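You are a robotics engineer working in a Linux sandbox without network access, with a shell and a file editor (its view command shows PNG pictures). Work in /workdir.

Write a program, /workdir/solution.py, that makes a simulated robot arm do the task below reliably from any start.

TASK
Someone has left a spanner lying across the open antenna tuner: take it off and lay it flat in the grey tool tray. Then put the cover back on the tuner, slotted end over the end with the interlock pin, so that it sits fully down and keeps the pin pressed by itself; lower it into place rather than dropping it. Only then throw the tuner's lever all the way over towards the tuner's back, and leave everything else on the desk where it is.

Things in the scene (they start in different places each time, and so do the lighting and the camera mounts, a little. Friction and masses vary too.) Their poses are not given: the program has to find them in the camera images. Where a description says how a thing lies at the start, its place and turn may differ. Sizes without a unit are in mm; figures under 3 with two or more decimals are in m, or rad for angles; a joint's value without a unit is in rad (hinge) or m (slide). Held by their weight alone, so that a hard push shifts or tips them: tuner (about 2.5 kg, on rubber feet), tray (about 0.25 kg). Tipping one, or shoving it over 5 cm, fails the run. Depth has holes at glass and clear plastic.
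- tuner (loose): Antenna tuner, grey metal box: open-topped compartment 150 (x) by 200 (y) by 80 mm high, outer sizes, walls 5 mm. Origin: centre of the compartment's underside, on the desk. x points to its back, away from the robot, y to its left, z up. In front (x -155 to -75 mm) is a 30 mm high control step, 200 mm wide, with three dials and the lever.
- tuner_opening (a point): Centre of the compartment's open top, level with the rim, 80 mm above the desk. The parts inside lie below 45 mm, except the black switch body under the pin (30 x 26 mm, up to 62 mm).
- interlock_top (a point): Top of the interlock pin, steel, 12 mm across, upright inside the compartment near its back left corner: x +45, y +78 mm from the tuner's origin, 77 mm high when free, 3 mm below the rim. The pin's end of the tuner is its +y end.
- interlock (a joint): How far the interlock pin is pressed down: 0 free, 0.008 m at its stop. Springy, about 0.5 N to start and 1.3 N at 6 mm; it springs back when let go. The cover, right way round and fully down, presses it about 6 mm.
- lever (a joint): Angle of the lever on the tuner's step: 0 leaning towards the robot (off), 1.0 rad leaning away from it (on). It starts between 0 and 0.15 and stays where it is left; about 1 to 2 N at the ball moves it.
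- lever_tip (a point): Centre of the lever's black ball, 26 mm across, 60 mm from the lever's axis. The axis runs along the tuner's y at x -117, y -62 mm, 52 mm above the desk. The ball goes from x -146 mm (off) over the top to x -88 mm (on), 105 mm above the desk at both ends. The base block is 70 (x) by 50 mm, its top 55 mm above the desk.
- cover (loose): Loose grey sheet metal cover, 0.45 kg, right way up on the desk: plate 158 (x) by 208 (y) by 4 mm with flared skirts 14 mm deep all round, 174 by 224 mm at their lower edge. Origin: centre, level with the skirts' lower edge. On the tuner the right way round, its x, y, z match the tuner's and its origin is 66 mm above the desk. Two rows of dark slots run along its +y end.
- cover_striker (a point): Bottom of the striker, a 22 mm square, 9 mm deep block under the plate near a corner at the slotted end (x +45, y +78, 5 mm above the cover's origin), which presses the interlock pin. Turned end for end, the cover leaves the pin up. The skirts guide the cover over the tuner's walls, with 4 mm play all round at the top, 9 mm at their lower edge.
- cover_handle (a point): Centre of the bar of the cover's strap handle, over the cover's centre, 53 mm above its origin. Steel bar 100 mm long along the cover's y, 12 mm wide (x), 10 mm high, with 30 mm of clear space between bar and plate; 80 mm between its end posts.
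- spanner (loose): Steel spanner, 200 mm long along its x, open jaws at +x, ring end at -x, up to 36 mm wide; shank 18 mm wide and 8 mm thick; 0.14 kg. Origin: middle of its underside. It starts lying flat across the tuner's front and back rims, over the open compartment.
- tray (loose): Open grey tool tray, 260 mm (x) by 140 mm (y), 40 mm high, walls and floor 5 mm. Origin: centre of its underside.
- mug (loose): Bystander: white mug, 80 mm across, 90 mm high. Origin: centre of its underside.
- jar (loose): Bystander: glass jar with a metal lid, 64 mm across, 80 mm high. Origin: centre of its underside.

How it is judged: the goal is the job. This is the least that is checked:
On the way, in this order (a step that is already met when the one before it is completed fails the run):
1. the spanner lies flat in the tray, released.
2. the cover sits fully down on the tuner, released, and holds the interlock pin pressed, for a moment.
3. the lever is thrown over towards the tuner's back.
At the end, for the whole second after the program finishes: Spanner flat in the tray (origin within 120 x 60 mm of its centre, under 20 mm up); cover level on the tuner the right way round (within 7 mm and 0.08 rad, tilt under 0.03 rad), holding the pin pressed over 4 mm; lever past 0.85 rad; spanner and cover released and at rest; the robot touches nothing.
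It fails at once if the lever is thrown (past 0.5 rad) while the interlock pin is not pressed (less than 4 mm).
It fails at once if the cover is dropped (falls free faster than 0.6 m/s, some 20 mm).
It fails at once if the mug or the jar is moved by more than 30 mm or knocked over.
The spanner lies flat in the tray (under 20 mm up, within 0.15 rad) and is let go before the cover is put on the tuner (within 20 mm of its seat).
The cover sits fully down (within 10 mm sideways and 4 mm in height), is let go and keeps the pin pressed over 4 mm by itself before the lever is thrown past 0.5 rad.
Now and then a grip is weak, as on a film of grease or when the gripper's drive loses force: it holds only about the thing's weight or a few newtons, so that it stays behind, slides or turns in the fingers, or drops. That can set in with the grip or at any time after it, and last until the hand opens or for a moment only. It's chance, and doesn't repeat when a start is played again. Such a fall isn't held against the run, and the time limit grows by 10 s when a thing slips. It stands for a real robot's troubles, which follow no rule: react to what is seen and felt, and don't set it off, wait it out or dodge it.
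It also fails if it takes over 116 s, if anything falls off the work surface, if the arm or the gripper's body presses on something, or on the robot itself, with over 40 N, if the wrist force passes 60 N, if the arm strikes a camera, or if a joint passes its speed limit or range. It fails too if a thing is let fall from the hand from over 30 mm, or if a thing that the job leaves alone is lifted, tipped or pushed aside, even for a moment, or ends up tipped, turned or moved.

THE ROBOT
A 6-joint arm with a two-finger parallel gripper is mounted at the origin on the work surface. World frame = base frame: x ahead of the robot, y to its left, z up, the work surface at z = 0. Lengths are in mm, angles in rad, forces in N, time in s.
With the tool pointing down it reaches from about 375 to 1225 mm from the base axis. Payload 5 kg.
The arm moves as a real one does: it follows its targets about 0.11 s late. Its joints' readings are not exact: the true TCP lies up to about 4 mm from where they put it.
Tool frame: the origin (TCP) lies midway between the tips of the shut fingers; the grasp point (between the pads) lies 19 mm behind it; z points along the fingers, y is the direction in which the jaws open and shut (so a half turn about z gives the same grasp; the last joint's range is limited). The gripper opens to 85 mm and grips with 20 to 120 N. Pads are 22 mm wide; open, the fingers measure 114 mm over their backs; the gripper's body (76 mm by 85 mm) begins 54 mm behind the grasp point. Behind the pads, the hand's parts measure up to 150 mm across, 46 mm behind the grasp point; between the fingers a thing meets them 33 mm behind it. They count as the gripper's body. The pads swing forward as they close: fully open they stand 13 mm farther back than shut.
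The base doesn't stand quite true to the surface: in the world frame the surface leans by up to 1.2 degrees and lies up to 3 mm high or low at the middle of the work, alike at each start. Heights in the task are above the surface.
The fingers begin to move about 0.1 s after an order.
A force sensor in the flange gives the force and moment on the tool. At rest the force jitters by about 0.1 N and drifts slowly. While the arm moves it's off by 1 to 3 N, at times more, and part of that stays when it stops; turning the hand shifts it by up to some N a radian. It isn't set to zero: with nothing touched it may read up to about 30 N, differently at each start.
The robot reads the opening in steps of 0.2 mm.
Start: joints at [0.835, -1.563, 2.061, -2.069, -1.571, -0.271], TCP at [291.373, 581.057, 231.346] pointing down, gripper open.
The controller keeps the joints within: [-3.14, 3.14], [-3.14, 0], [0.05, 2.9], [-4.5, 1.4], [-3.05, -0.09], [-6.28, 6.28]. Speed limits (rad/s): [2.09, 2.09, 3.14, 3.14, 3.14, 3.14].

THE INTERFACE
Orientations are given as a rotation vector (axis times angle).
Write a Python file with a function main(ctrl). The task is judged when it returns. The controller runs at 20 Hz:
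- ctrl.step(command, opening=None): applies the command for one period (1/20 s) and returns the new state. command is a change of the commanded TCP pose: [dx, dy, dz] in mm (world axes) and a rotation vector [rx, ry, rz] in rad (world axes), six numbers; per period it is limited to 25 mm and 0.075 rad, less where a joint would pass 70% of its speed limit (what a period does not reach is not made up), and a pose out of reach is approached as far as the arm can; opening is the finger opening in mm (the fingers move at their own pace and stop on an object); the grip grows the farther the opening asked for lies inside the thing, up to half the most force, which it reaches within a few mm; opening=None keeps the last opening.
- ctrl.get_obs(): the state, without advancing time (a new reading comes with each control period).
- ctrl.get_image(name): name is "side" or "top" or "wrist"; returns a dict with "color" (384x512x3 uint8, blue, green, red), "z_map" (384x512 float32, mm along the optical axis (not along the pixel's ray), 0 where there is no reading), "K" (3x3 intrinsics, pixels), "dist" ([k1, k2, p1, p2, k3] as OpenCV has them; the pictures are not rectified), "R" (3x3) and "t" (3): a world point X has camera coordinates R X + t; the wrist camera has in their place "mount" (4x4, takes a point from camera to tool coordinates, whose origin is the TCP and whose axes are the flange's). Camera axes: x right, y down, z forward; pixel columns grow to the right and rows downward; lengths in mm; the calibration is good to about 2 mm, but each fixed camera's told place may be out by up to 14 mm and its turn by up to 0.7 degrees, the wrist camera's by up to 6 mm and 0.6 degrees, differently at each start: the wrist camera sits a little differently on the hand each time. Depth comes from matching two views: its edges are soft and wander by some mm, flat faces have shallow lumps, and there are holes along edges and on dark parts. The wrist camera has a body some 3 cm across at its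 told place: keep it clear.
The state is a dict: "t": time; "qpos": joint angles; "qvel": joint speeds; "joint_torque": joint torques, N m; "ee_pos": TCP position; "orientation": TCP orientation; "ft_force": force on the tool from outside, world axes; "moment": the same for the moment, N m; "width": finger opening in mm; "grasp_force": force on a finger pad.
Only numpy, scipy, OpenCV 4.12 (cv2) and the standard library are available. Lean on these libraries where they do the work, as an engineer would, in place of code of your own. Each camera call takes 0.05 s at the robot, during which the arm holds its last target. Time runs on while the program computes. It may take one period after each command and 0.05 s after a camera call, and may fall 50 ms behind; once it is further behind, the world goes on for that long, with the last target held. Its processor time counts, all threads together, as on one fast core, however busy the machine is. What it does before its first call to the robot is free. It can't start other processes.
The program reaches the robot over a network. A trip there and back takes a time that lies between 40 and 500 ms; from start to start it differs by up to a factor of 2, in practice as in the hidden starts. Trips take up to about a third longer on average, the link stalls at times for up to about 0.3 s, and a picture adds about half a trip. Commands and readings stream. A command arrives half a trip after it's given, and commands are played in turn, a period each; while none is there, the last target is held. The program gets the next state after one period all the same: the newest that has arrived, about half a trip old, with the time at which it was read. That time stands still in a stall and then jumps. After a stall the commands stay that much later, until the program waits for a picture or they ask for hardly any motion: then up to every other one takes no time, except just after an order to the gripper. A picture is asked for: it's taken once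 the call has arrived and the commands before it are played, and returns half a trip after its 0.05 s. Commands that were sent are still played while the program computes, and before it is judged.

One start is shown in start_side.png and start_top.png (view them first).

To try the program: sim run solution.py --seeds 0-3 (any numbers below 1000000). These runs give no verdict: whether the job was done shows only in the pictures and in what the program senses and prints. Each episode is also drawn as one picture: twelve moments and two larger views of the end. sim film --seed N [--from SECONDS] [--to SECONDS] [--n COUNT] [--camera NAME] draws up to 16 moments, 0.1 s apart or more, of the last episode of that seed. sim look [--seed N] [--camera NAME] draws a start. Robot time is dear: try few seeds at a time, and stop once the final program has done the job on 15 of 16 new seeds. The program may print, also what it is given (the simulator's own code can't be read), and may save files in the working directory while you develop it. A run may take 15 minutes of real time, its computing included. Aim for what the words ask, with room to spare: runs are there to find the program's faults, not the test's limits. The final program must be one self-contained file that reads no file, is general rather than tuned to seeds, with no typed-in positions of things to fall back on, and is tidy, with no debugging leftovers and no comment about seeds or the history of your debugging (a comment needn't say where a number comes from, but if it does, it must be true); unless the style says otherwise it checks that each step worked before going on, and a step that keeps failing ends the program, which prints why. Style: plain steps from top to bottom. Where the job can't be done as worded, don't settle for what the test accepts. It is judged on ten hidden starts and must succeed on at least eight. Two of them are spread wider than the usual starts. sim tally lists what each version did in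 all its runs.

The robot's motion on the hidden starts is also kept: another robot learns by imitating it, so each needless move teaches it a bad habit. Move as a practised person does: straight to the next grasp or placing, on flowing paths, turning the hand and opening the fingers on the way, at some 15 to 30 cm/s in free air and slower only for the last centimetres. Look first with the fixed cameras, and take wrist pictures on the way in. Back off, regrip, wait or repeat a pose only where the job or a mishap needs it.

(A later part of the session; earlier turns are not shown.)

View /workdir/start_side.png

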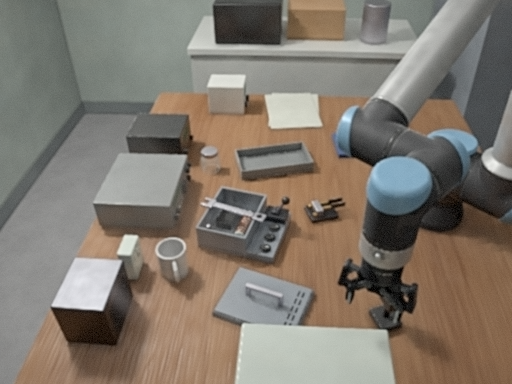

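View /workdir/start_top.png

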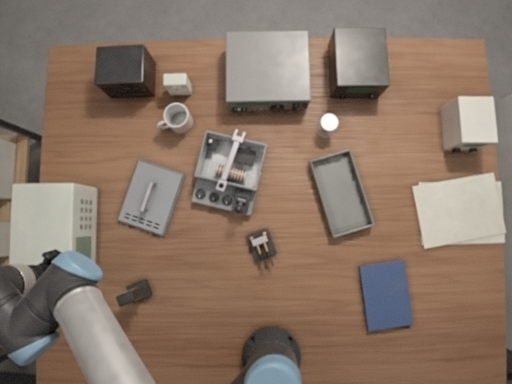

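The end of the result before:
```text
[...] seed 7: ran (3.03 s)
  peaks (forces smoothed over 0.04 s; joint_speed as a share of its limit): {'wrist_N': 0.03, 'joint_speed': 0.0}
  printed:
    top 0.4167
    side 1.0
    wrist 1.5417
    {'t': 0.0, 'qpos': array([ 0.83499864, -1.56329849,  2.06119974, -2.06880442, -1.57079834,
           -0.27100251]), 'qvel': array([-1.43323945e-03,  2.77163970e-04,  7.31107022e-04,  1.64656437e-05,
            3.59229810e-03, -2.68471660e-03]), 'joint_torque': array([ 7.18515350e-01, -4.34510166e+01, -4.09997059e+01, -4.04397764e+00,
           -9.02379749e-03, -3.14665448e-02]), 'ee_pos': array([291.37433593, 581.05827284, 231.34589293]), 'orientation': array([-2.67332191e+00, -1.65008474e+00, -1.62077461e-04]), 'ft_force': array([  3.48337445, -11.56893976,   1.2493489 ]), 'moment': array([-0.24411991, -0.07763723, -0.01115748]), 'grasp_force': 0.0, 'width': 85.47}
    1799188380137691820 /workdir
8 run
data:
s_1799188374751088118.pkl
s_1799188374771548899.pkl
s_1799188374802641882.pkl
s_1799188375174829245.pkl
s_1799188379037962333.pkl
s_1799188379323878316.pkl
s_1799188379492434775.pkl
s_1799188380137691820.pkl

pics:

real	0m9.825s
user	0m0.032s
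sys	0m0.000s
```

```bash
cd /workdir/data; i=0; for k in 4751088118 4771548899 4802641882 5174829245 9323878316 9037962333 9492434775 80137691820; do mv s_*$k.pkl start$i.pkl; i=$((i+1)); done; cd ..
cat > v.py <<'E'
import pickle,numpy as np,cv2
np.set_printoptions(precision=3,suppress=True)
D=[pickle.load(open(f'data/start{i}.pkl','rb')) for i in range(8)]
for d in D[:2]:
  for n in('top','side','wrist'):
    print(n,{k:v for k,v in d[n].items() if k not in('color','z_map')})
    if 'R' in d[n]: print(-d[n]['R'].T@d[n]['t'])
cv2.imwrite('pics/tops.png',np.vstack([np.hstack([D[r*3+c]['top']['color'] if r*3+c<8 else D[0]['wrist']['color'] for c in range(3)]) for r in range(3)]))
E
python3 v.py; ls pics
```

View /workdir/pics/tops.png

```text
top {'K': array([[367.694,   0.   , 255.368],
       [  0.   , 367.694, 182.84 ],
       [  0.   ,   0.   ,   1.   ]]), 'dist': array([-0.089,  0.   ,  0.   ,  0.   ,  0.   ]), 'R': array([[-0.013, -1.   , -0.01 ],
       [-0.994,  0.014, -0.105],
       [ 0.105,  0.008, -0.994]]), 't': array([  45.661,  557.893, 1174.306])}
[ 432.019   28.026 1226.743]
side {'K': array([[466.078,   0.   , 257.491],
       [  0.   , 466.078, 190.603],
       [  0.   ,   0.   ,   1.   ]]), 'dist': array([-0.09,  0.  ,  0.  ,  0.  ,  0.  ]), 'R': array([[-0.995, -0.099,  0.007],
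       [-0.068,  0.625, -0.777],
       [ 0.073, -0.774, -0.629]]), 't': array([ 547.508,   71.621, 1479.995])}
[ 441.659 1154.901  983.068]
wrist {'K': array([[352.152,   0.   , 262.555],
       [  0.   , 352.152, 193.194],
       [  0.   ,   0.   ,   1.   ]]), 'dist': array([0.013, 0.   , 0.   , 0.   , 0.   ]), 'mount': array([[   0.001,   -0.953,   -0.303,   77.655],
       [   1.   ,    0.001,   -0.001,  -22.277],
       [   0.001,   -0.303,    0.953, -141.944],
       [   0.   ,    0.   ,    0.   ,    1.   ]])}
top {'K': array([[367.694,   0.   , 255.368],
       [  0.   , 367.694, 182.84 ],
       [  0.   ,   0.   ,   1.   ]]), 'dist': array([-0.089,  0.   ,  0.   ,  0.   ,  0.   ]), 'R': array([[-0.02 , -1.   , -0.019],
       [-0.993,  0.022, -0.115],
       [ 0.115,  0.017, -0.993]]), 't': array([  73.417,  543.36 , 1185.442])}
[ 404.418   41.457 1241.222]
side {'K': array([[466.078,   0.   , 257.491],
       [  0.   , 466.078, 190.603],
       [  0.   ,   0.   ,   1.   ]]), 'dist': array([-0.09,  0.  ,  0.  ,  0.  ,  0.  ]), 'R': array([[-0.997, -0.066, -0.029],
       [-0.019,  0.63 , -0.776],
       [ 0.069, -0.774, -0.63 ]]), 't': array([ 545.944,   47.364, 1502.109])}
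[ 441.236 1168.227  998.592]
wrist {'K': array([[352.152,   0.   , 262.555],
       [  0.   , 352.152, 193.194],
       [  0.   ,   0.   ,   1.   ]]), 'dist': array([0.013, 0.   , 0.   , 0.   , 0.   ]), 'mount': array([[   0.001,   -0.953,   -0.303,   77.655],
       [   1.   ,    0.001,   -0.001,  -22.281],
       [   0.001,   -0.303,    0.953, -141.941],
       [   0.   ,    0.   ,    0.   ,    1.   ]])}
tops.png
```

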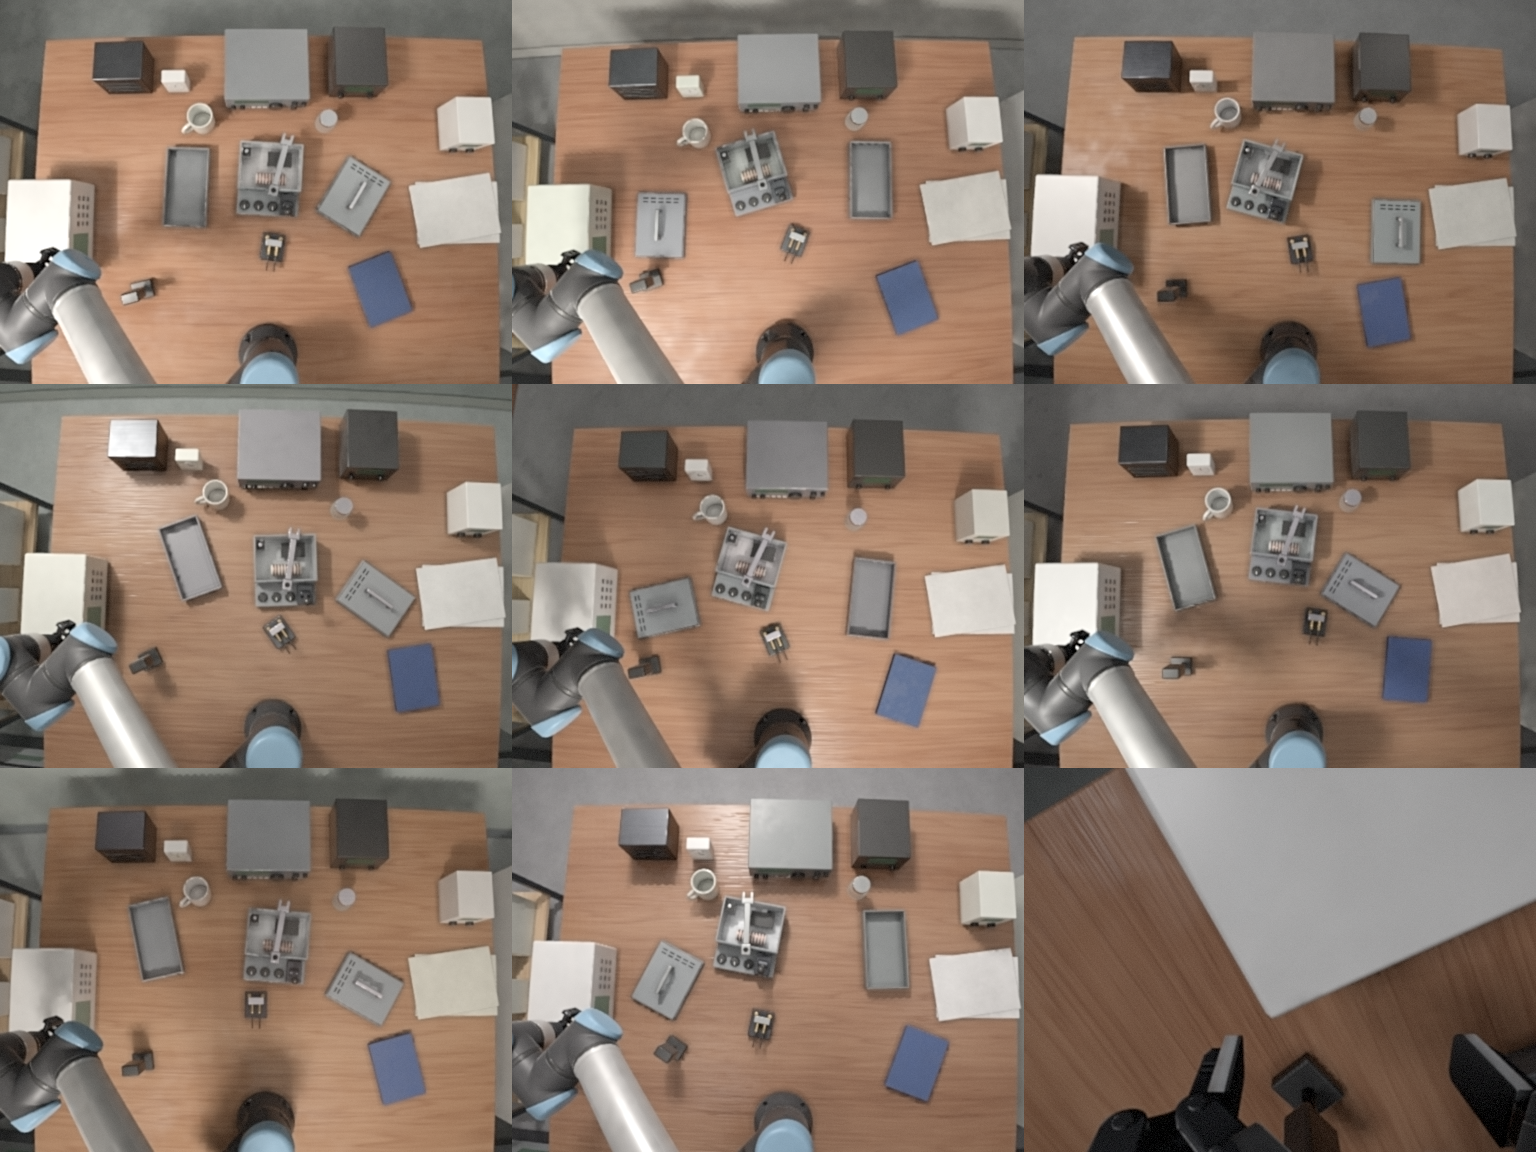

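```bash
cd /workdir; cat > v2.py <<'E'
import pickle,numpy as np,cv2
np.set_printoptions(precision=4,suppress=True)
def cloud(im):
    v,u=np.mgrid[:384,:512]
    n=cv2.undistortPoints(np.stack([u,v],-1).reshape(-1,1,2).astype(np.float32),im['K'],im['dist']).reshape(384,512,2)
    z=im['z_map'];P=np.dstack([n*z[...,None],z])
    return (P-im['t'])@im['R']
out=[]
for i in range(8):
  d=pickle.load(open(f'data/start{i}.pkl','rb'))
  for n in('top','side'):
    P=cloud(d[n]);ok=d[n]['z_map']>0
    m=ok&(abs(P[...,2])<40)&(P[...,0]>150)&(P[...,0]<950)&(abs(P[...,1])<600)
    Q=P[m];w=np.ones(len(Q),bool)
    for th in(15,8,5,4,4):
        A=np.c_[Q[:,0]-550,Q[:,1],np.ones(len(Q))];c=np.linalg.lstsq(A[w],Q[w,2],rcond=None)[0];r=Q[:,2]-A@c;w=abs(r)<th
    print(i,n,c,r[w].std(),w.mean())
    H=P[...,2]-(c[0]*(P[...,0]-550)+c[1]*P[...,1]+c[2])
    if i==0:
        v=cv2.applyColorMap(np.clip((H+10)*2,0,255).astype(np.uint8),cv2.COLORMAP_TURBO);v[~ok]=0
        s=(slice(90,290),slice(140,400)) if n=='top' else (slice(120,320),slice(120,380))
        out.append(cv2.resize(np.hstack([d[n]['color'][s],v[s]]),None,fx=3,fy=3,interpolation=cv2.INTER_NEAREST))
cv2.imwrite('pics/h.png',np.vstack(out))
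E
python3 v2.py
```

View /workdir/pics/h.png

```text
0 top [ 0.0107  0.013  -3.5796] 2.0891148087338154 0.6258159786913979
0 side [ 0.0035  0.0132 -6.9749] 2.1257364778051357 0.5619279078747133
1 top [ 0.0102  0.0207 -5.0588] 2.1046619929077535 0.6134950785701951
1 side [ 0.0076  0.0056 -4.6287] 2.105225519972866 0.5545672905419867
2 top [0.0186 0.0138 9.9581] 2.0893631428591193 0.6534403262989892
2 side [  0.0212   0.0143 -13.5529] 2.143936530198467 0.5338893934324364
3 top [0.011  0.0025 8.3782] 2.0962766443049023 0.6350904636817095
3 side [ 0.0152 -0.0013 11.9118] 2.1255035702453275 0.5944224522939505
4 top [  0.0093   0.0119 -12.9648] 2.1042792379953075 0.6197138543389172
4 side [ 0.0047  0.015  -5.1831] 2.128612676484671 0.5325597862086293
5 top [ 0.0136  0.0117 -2.452 ] 2.087642167902972 0.6211030153251808
5 side [ 0.0154  0.0153 -9.1412] 2.1528125052358456 0.516464718460442
6 top [0.0157 0.0023 5.0853] 2.0890163427067137 0.6379601051668953
6 side [0.0226 0.0075 8.7778] 2.1064482986820727 0.5923512885099786
7 top [ 0.0223  0.0096 -1.5867] 2.075235256297042 0.6244927291173487
7 side [0.0128 0.0099 0.3821] 2.1137919161227545 0.5507350994971005
```

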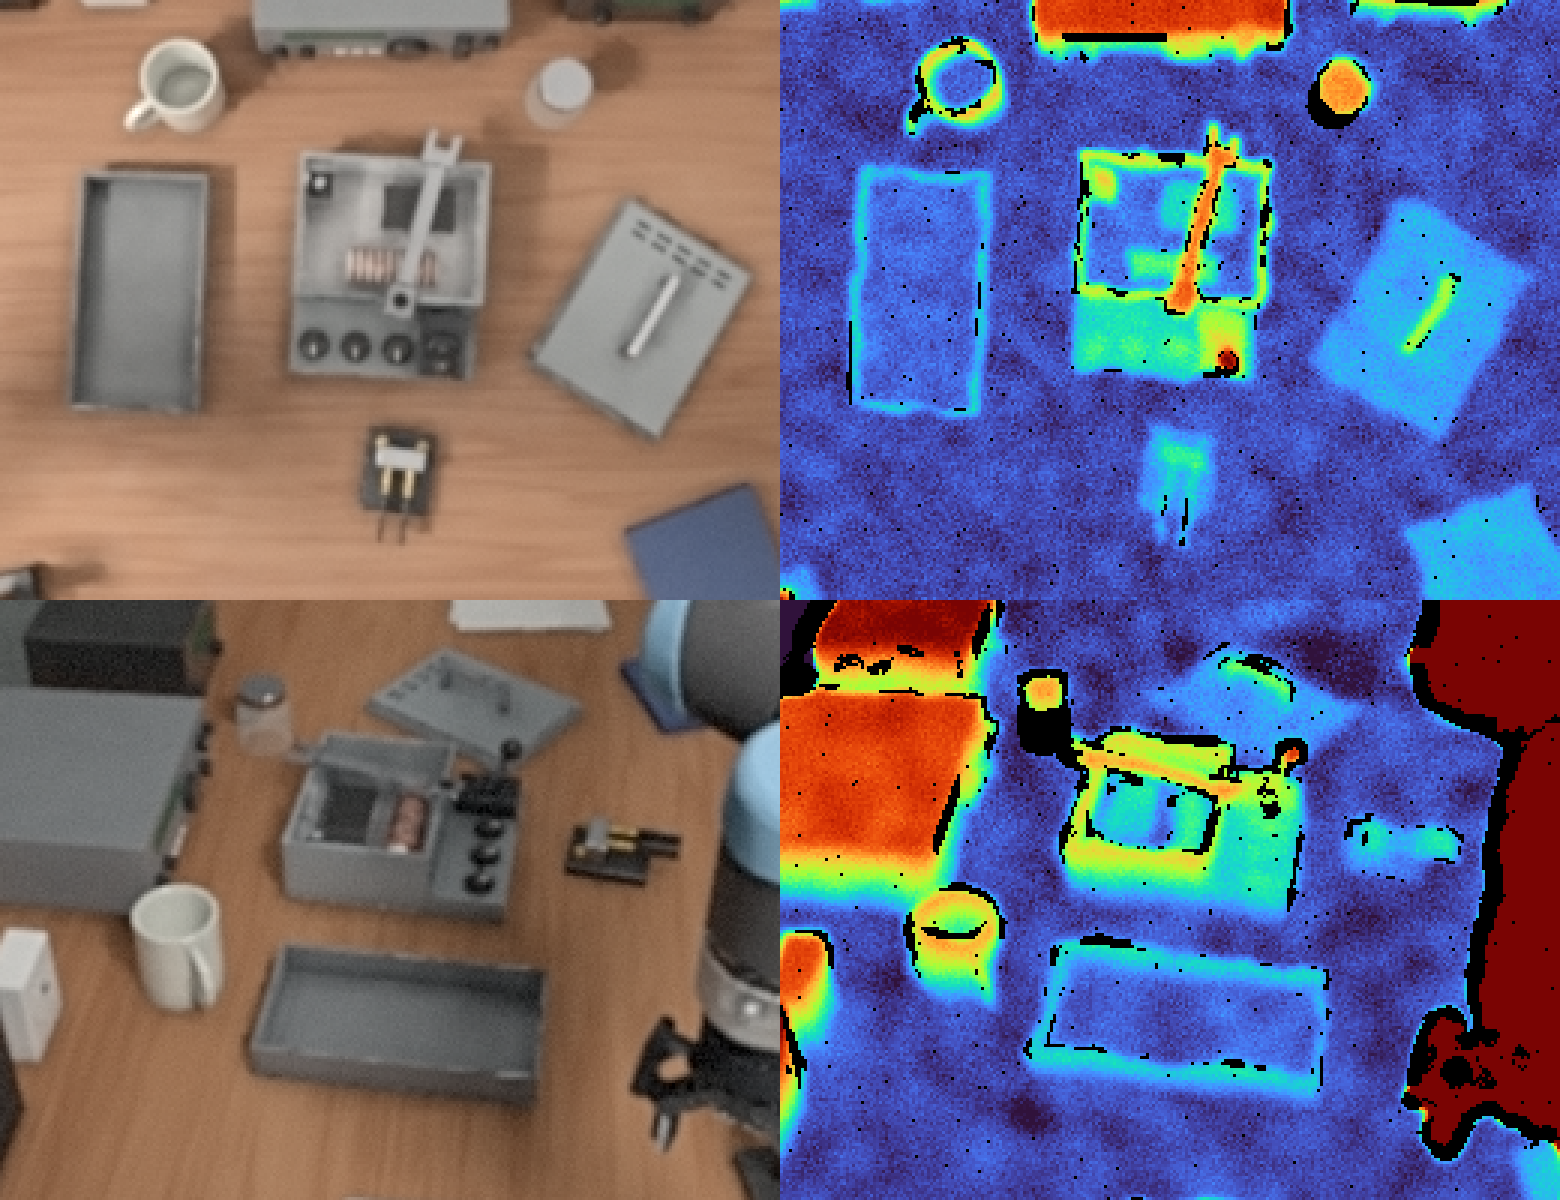

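```bash
cd /workdir; cat > v3.py <<'E'
import pickle,numpy as np,cv2
out=[]
for i in range(8):
  d=pickle.load(open(f'data/start{i}.pkl','rb'))['wrist']
  z=d['z_map'];v=cv2.applyColorMap(np.clip((z-60)*2,0,255).astype(np.uint8),cv2.COLORMAP_TURBO);v[z==0]=0
  c=(255*(d['color']/255.)**.6).astype(np.uint8)
  out.append(np.hstack([c[250:],v[250:]]))
  print(d['mount'][:3,3])
cv2.imwrite('pics/h.png',cv2.resize(np.vstack(out),None,fx=1.5,fy=1.5))
E
python3 v3.py
```

View /workdir/pics/h.png

```text
[  77.65452743  -22.27707715 -141.94395269]
[  77.65474871  -22.28091991 -141.94082056]
[  77.65670179  -22.28803091 -141.93588428]
[  77.65639674  -22.28037351 -141.94209958]
[  77.65354764  -22.28016987 -141.94085564]
[  77.65692464  -22.28563829 -141.93796855]
[  77.65537004  -22.28045829 -141.94151667]
[  77.6552191   -22.28258405 -141.93966127]
```

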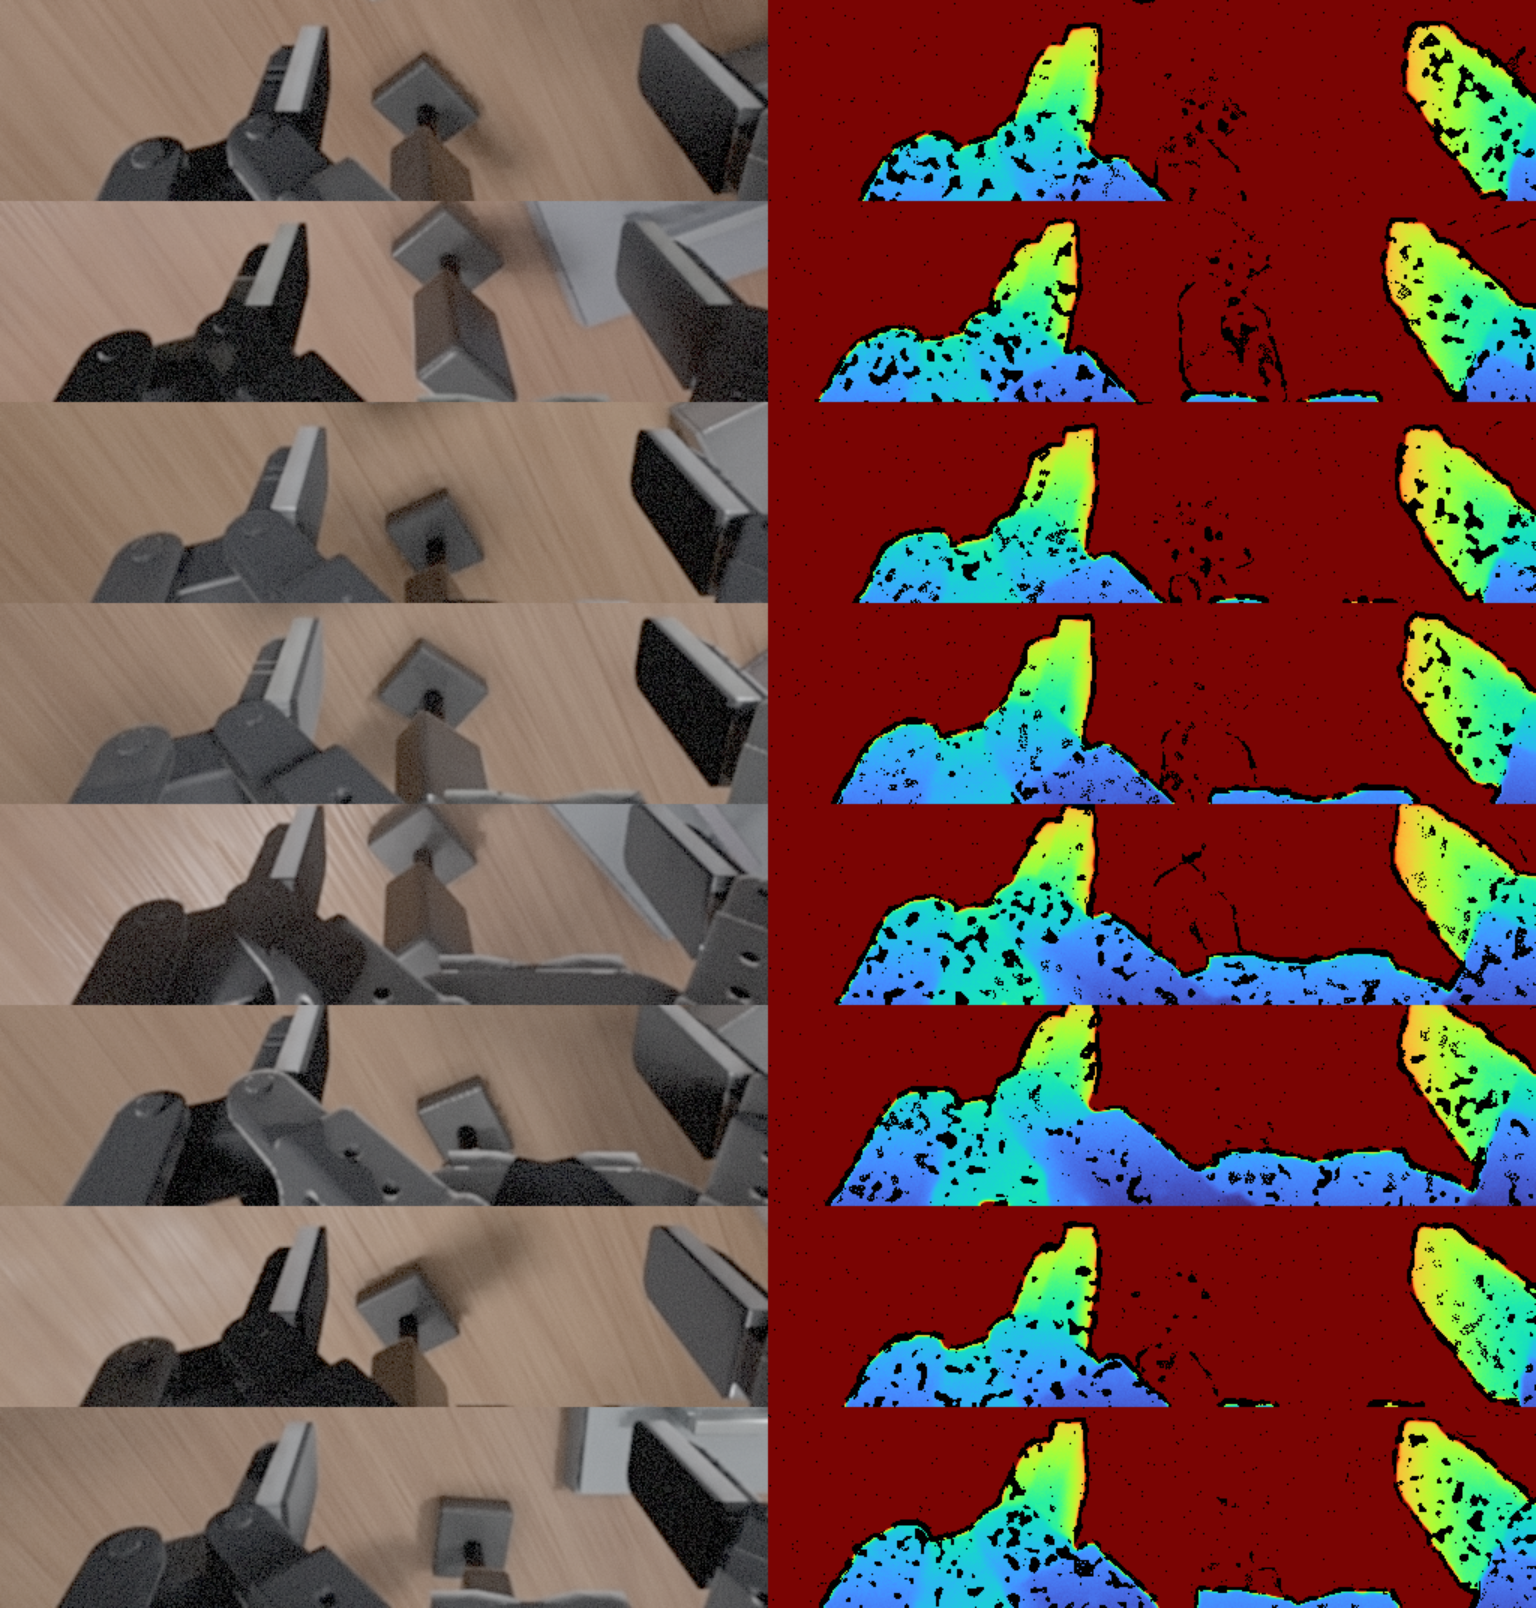

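```bash
cd /workdir; cat > v4.py <<'E'
import pickle,numpy as np,cv2
out=[]
for i in range(8):
  im=pickle.load(open(f'data/start{i}.pkl','rb'))['wrist']
  v,u=np.mgrid[:384,:512]
  n=cv2.undistortPoints(np.stack([u,v],-1).reshape(-1,1,2).astype(np.float32),im['K'],im['dist']).reshape(384,512,2)
  z=im['z_map'];P=np.dstack([n*z[...,None],z])@im['mount'][:3,:3].T+im['mount'][:3,3]
  m=(z>0)&(P[...,2]<15)
  Q=P[m];C=im['color'][m]
  a=np.full((400,750,3),(200,150,150),np.uint8)
  def put(x,y,C): 
    x=x.astype(int);y=y.astype(int);k=(x>=0)&(x<750)&(y>=0)&(y<400);a[y[k],x[k]]=C[k]
  for s in(-42.7,42.7): cv2.line(a,(int(375+s*5),0),(int(375+s*5),400),(0,0,255))
  for y in (100-55,155,380-65): cv2.line(a,(0,y),(750,y),(0,0,255))
  k=Q[:,2]>-35
  put(375+Q[k,1]*5,100-Q[k,0]*5,C[k]); k=Q[:,2]>-42;put(375+Q[k,1]*5,380+Q[k,2]*5,C[k])
  out.append(a)
cv2.imwrite('pics/h.png',np.vstack([np.hstack(out[2*r:2*r+2]) for r in range(4)]))
E
python3 v4.py
```

View /workdir/pics/h.png

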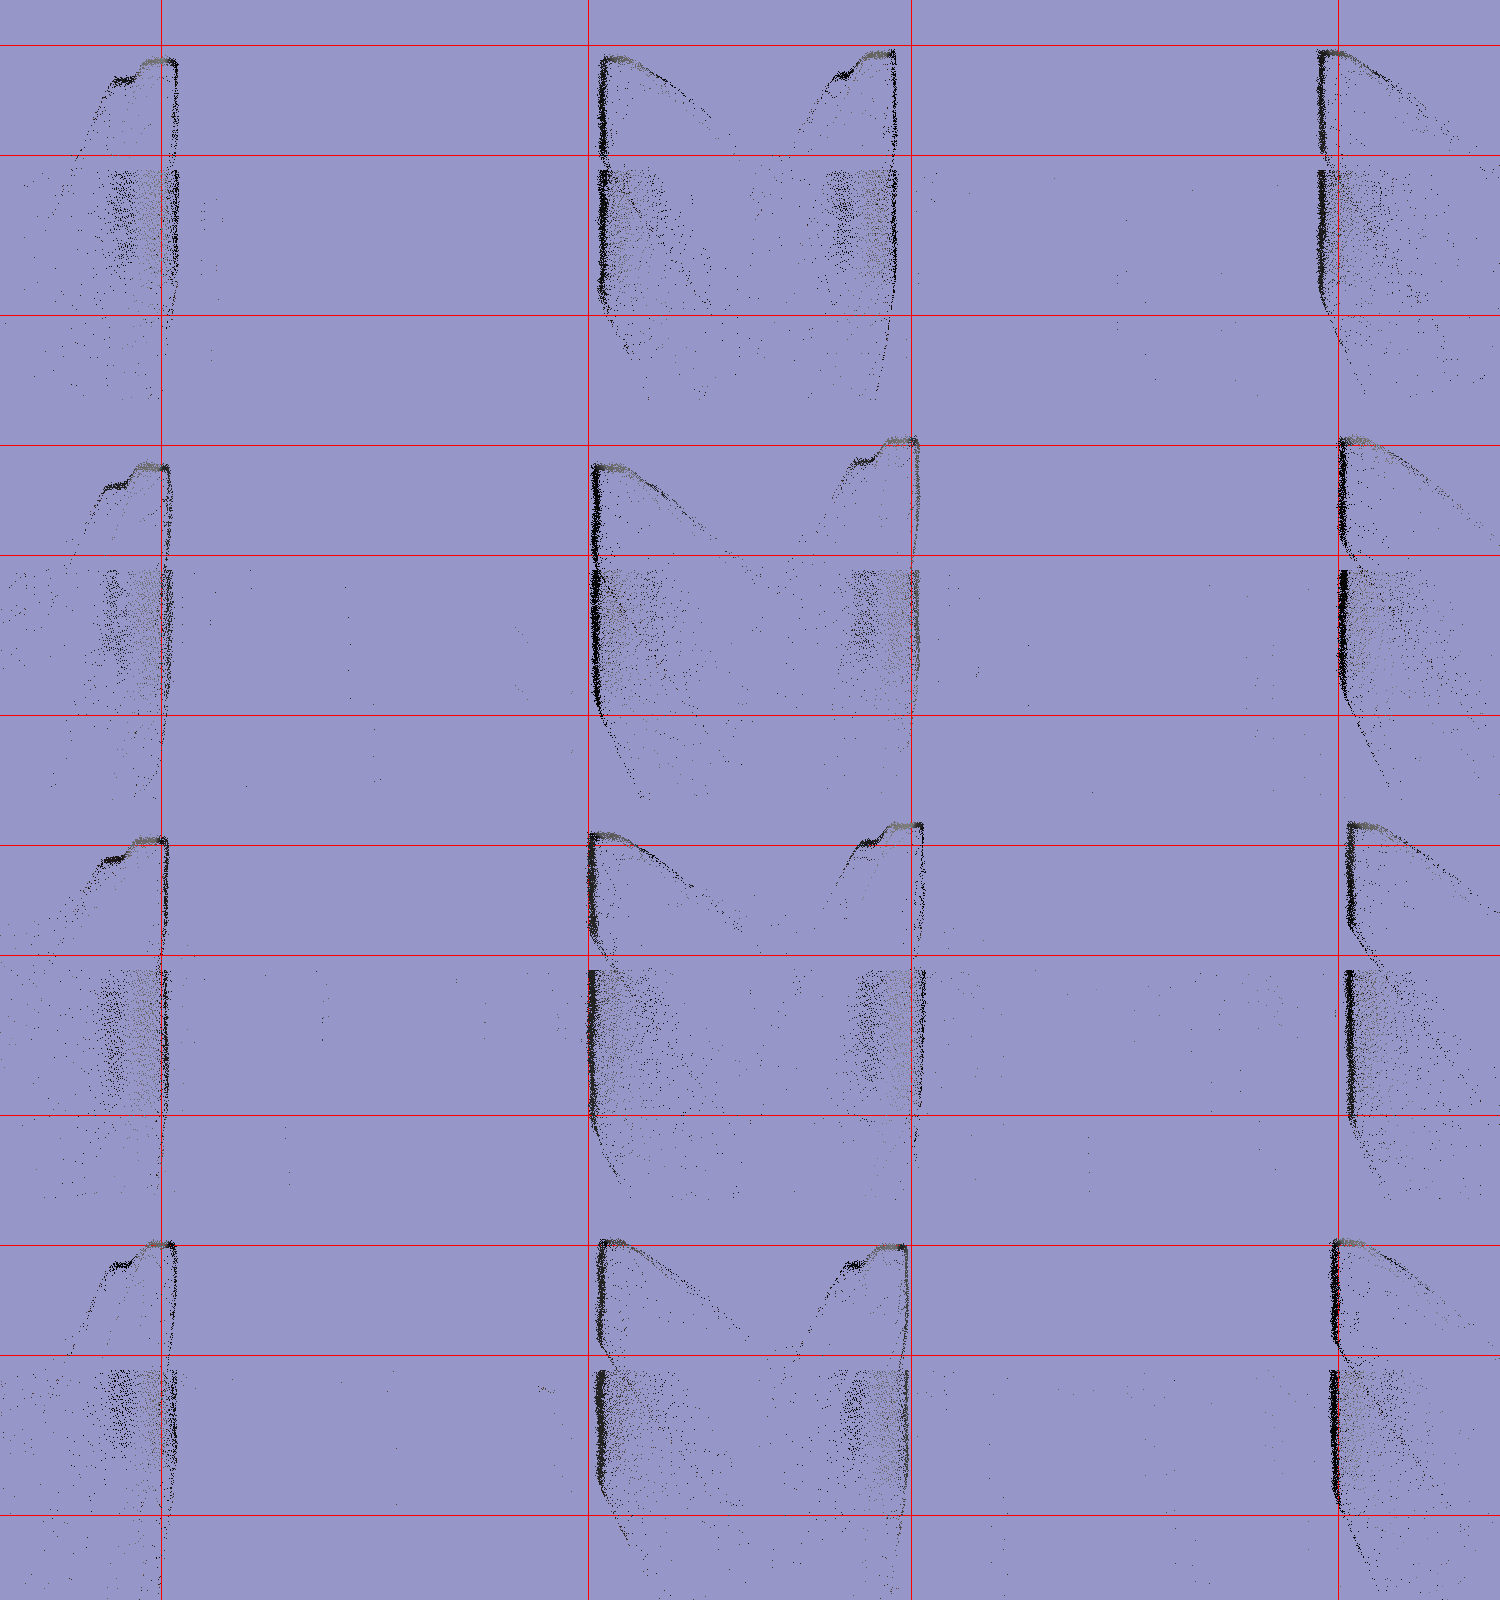

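```bash
cd /workdir; cat > per.py <<'E'
import cv2
import numpy as np
from scipy import ndimage, optimize
from scipy.spatial.transform import Rotation
def camera_points(image):
    rows, cols = image["z_map"].shape
    pixels = np.mgrid[:cols, :rows].T.reshape(-1, 1, 2).astype(np.float32)
    rays = cv2.undistortPoints(pixels, image["K"], image["dist"]).reshape(rows, cols, 2)
    return np.dstack([rays, np.ones((rows, cols))]) * image["z_map"][..., None]
def fit_plane(P, bands):
    A=np.c_[P[:,:2],np.ones(len(P))]; keep=np.ones(len(P),bool)
    for b in bands:
        c=np.linalg.lstsq(A[keep],P[keep,2],rcond=None)[0]; keep=abs(P[:,2]-A@c)<b
    return c
E
cat > v5.py <<'E'
from per import *
import pickle
out=[]
for i in (1,3,4,7):
  im=pickle.load(open(f'data/start{i}.pkl','rb'))['top']
  P=(camera_points(im)-im['t'])@im['R'];ok=im['z_map']>0
  c=fit_plane(P[ok&(abs(P[...,2])<40)][::7],(15,8,5,4,4))
  H=P[...,2]-P[...,:2]@c[:2]-c[2]
  v=cv2.applyColorMap(np.clip(H,0,255).astype(np.uint8),cv2.COLORMAP_TURBO);v[~ok]=0
  v[:12,:256]=cv2.applyColorMap(np.arange(256,dtype=np.uint8)[None],cv2.COLORMAP_TURBO); v[:16,:256:50]=255
  C=im['color'].astype(float);ch=(C[...,2]-C[...,0])/(C.sum(-1)+15)
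  print(np.median(ch[ok&(abs(H)<4)]), np.median(H[200:230,40:70]))
  out.append(np.hstack([v,cv2.cvtColor(np.clip(ch*1000+30,0,255).astype(np.uint8),cv2.COLOR_GRAY2BGR)]))
cv2.imwrite('pics/h.png',np.vstack(out))
E
python3 v5.py
```

View /workdir/pics/h.png

```text
0.16027088036117382 175.4617207204185
0.1417910447761194 175.4180998552718
0.15223880597014924 174.4918690516273
0.14285714285714285 174.90743749094975
```

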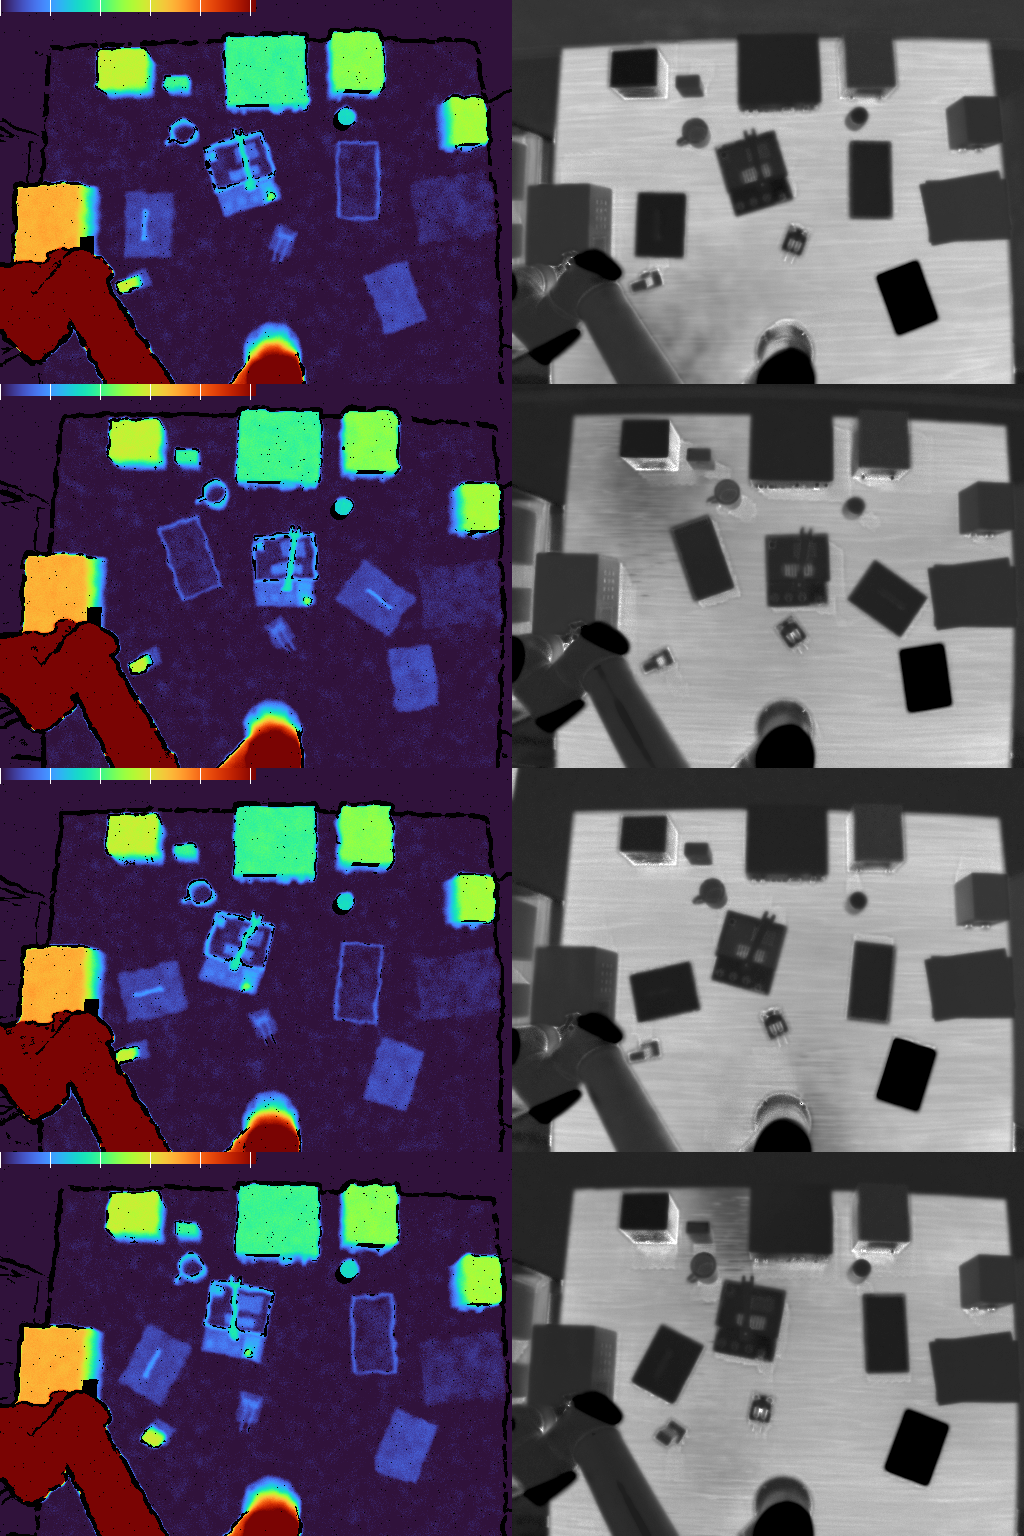

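```bash
cd /workdir; cat > core.py <<'E'
import cv2
import numpy as np
from scipy import ndimage, optimize
from scipy.spatial.transform import Rotation, Slerp

PERIOD = 0.05
UP = np.array([0.0, 0.0, 1.0])
WORK_MIDDLE = np.array([600.0, 0.0, 0.0])

def pose(position, yaw=0.0):
    T = np.eye(4)
    T[:3, :3] = Rotation.from_euler("z", yaw).as_matrix()
    T[:3, 3] = position
    return T
def apply(T, points):
    return np.asarray(points) @ T[:3, :3].T + T[:3, 3]
def yaw_of(T):
    return np.arctan2(T[1, 0], T[0, 0])
DOWN=np.diag([1.,-1,-1,1])
def camera_points(image):
    rows, cols = image["z_map"].shape
    pixels = np.mgrid[:cols, :rows].T.reshape(-1, 1, 2).astype(np.float32)
    rays = cv2.undistortPoints(pixels, image["K"], image["dist"]).reshape(rows, cols, 2)
    return np.dstack([rays, np.ones((rows, cols))]) * image["z_map"][..., None]
def fit_plane(points, bands):
    A = np.c_[points[:, :2], np.ones(len(points))]
    near = np.ones(len(points), bool)
    for band in bands:
        plane = np.linalg.lstsq(A[near], points[near, 2], rcond=None)[0]
        near = abs(points[:, 2] - A @ plane) < band
    return plane
def turn_about(pivot, rotvec):
    T = np.eye(4)
    T[:3, :3] = Rotation.from_rotvec(rotvec).as_matrix()
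    return pose(pivot) @ T @ pose(-pivot)
def fixed_camera(image):
    T=np.eye(4);T[:3,:3]=image['R'];T[:3,3]=image['t'];return np.linalg.inv(T)
class View:
    def __init__(self, image, camera):
        self.image, self.camera = image, camera
        self.valid = image["z_map"] > 0
        self.points = apply(camera, camera_points(image))
        colour = image["color"].astype(np.float32)
        self.grey = colour.mean(axis=2)
        self.redness = colour[...,2]-colour[...,0]
        self.wood = np.clip(self.redness / (self.grey + 5) / 0.4, 0, 1)
    def move(self, T):
        self.camera, self.points = T @ self.camera, apply(T, self.points)
    def desk(self, pivot):
        on = self.valid & (self.wood > 0.6) & (abs(self.points[..., 2]) < 40)
        a, b, c = fit_plane(self.points[on][::7] - pivot*[1,1,0], (15, 8, 5, 4, 4))
        return np.array([b, -a, 0.0]), c
    def project(self, points):
        local = apply(np.linalg.inv(self.camera), points)
        return cv2.projectPoints(local.reshape(-1,3), np.zeros(3), np.zeros(3), self.image["K"], self.image["dist"])[0].reshape(*local.shape[:-1], 2)
    def sample(self, layer, points, order=1):
        px = self.project(points)
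        return ndimage.map_coordinates(layer, [px[..., 1], px[..., 0]], order=order, cval=np.nan)
    def plan(self, corner, shape, cell):
        index = np.round((self.points[self.valid][:, :2] - corner) / cell).astype(int)
        inside = ((index >= 0) & (index < shape)).all(axis=1)
        flat = np.ravel_multi_index(index[inside].T, shape)
        count = np.bincount(flat, minlength=np.prod(shape)).reshape(shape)
        nearest = tuple(ndimage.distance_transform_edt(count == 0, return_distances=False, return_indices=True))
        return [(np.bincount(flat, layer[self.valid][inside], count.size).reshape(shape)[nearest] / count[nearest]).astype(np.float32)
                for layer in (self.points[..., 2], self.wood)]

# x from, x to, y from, y to, height
TUNER = [(-155, -75, -100, 100, 33), (-152, -82, -87, -37, 55), (-75, 75, -100, 100, 80), (-68, 68, -93, 93, 30)]
TRAY = [(-130, 130, -70, 70, 40), (-125, 125, -65, 65, 5)]
COVER = [(-84, 84, -109, 109, 18), (-6, 6, -50, 50, 58)]
def find_on_desk(view, blocks, yaws):
    cell, corner, shape = 6, np.array([100, -700]), (160, 234)
    height, wood = view.plan(corner, shape, cell)
    scene = cv2.GaussianBlur(np.dstack([np.clip(height, 0, 80), 20 * wood]), (0, 0), 1)
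    half=32
    fine = np.mgrid[-half*3-1:half*3+2, -half*3-1:half*3+2] * cell/3
    best = (np.inf,)
    model = np.zeros((*fine.shape[1:], 2), np.float32); model[...,1]=20
    for x0, x1, y0, y1, z in blocks:
        model[(fine[0] >= x0) & (fine[0] <= x1) & (fine[1] >= y0) & (fine[1] <= y1)] = z, 0
    mask = cv2.dilate((model[...,1]==0).astype(np.float32), np.ones((15,15)))[1::3,1::3]
    model = cv2.GaussianBlur(model,(0,0),3.5)[1::3,1::3]
    energy=(scene**2).sum(2)
    for yaw in yaws:
        M = cv2.getRotationMatrix2D((half, half), np.degrees(yaw), 1)
        m = cv2.warpAffine(mask, M, mask.shape); t = cv2.warpAffine(model, M, mask.shape)
        cost = (cv2.filter2D(energy,-1,m) - 2*sum(cv2.filter2D(scene[...,k],-1,t[...,k]*m) for k in (0,1)) + (t**2*m[...,None]).sum())/m.sum()
        at = np.unravel_index(cost.argmin(), shape)
        if cost[at] < best[0]:
            best = cost[at], pose([*(corner + cell * np.array(at)), 0], yaw)
    return best[1], np.sqrt(best[0])
E
cat > t1.py <<'E'
from core import *
import pickle,time
np.set_printoptions(precision=3,suppress=True);cv2.setNumThreads(1)
for i in range(8):
  im=pickle.load(open(f'data/start{i}.pkl','rb'))['top']
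  t=time.time()
  v=View(im,fixed_camera(im));lean,z=v.desk(WORK_MIDDLE);v.move(turn_about(WORK_MIDDLE,-lean)@pose([0,0,-z]))
  print(i,v.desk(WORK_MIDDLE),time.time()-t)
  for b,y in((TUNER,np.arange(-1,1.01,.1)),(TRAY,np.arange(-1.6,1.55,.1)),(COVER,np.arange(-1.6,1.55,.1))):
    T,c=find_on_desk(v,b,y);print('  ',T[:2,3],round(yaw_of(T),2),c,time.time()-t)
E
OMP_NUM_THREADS=1 python3 t1.py
```

```text
0 (array([ 0., -0.,  0.]), np.float64(0.04678529655629416)) 0.06181788444519043
   [610. -10.] -0.1 16.013468 0.24486398696899414
   [550. 272.] 0.0 4.1066823 0.5067334175109863
   [ 514. -292.] 1.0 2.6119764 0.7714862823486328
1 (array([-0., -0.,  0.]), np.float64(0.09966915454513027)) 0.04910993576049805
   [616. 116.] 0.3 16.891378 0.23294472694396973
   [ 550. -286.] 0.0 4.0064864 0.5006129741668701
   [ 154. -394.] -1.3 7.6201816 0.7714986801147461
2 (array([-0., -0.,  0.]), np.float64(0.037763605314260686)) 0.054123640060424805
   [604.  86.] -0.2 16.434052 0.23949980735778809
   [556. 350.] 0.1 3.9172008 0.5048742294311523
   [ 406. -364.] -1.6 3.3558133 0.7704379558563232
3 (array([-0., -0.,  0.]), np.float64(-0.015362232886452155)) 0.04735565185546875
   [562. -40.] -0.0 16.21743 0.23110437393188477
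   [562. 284.] 0.4 3.7670262 0.4953794479370117
   [ 436. -352.] -0.6 3.152837 0.7642605304718018
4 (array([-0., -0.,  0.]), np.float64(-0.041203096700466055)) 0.0442962646484375
   [586. 116.] -0.3 17.355497 0.22649884223937988
   [ 454. -286.] -0.1 3.6950207 0.4990653991699219
   [ 142. -406.] 1.3 7.8385415 0.7681000232696533
5 (array([-0.,  0.,  0.]), np.float64(-0.09240571183899504)) 0.04838728904724121
   [652.  20.] -0.2 16.373398 0.22989153861999512
   [550. 356.] 0.3 3.153279 0.4925689697265625
   [ 466. -226.] -0.6 2.6814601 0.7560935020446777
6 (array([-0.,  0.,  0.]), np.float64(-0.011495401867599751)) 0.049117088317871094
   [610. -40.] -0.1 16.580666 0.2335054874420166
   [592. 374.] 0.2 4.152324 0.4976515769958496
   [ 436. -334.] -0.5 3.143213 0.7688710689544678
7 (array([0., 0., 0.]), np.float64(-0.014217179478424947)) 0.048770904541015625
   [634. 128.] -0.1 16.293512 0.23466825485229492
   [ 574. -328.] 0.0 4.8413167 0.50730299949646
   [ 196. -442.] 1.2 7.045942 0.7798941135406494
```

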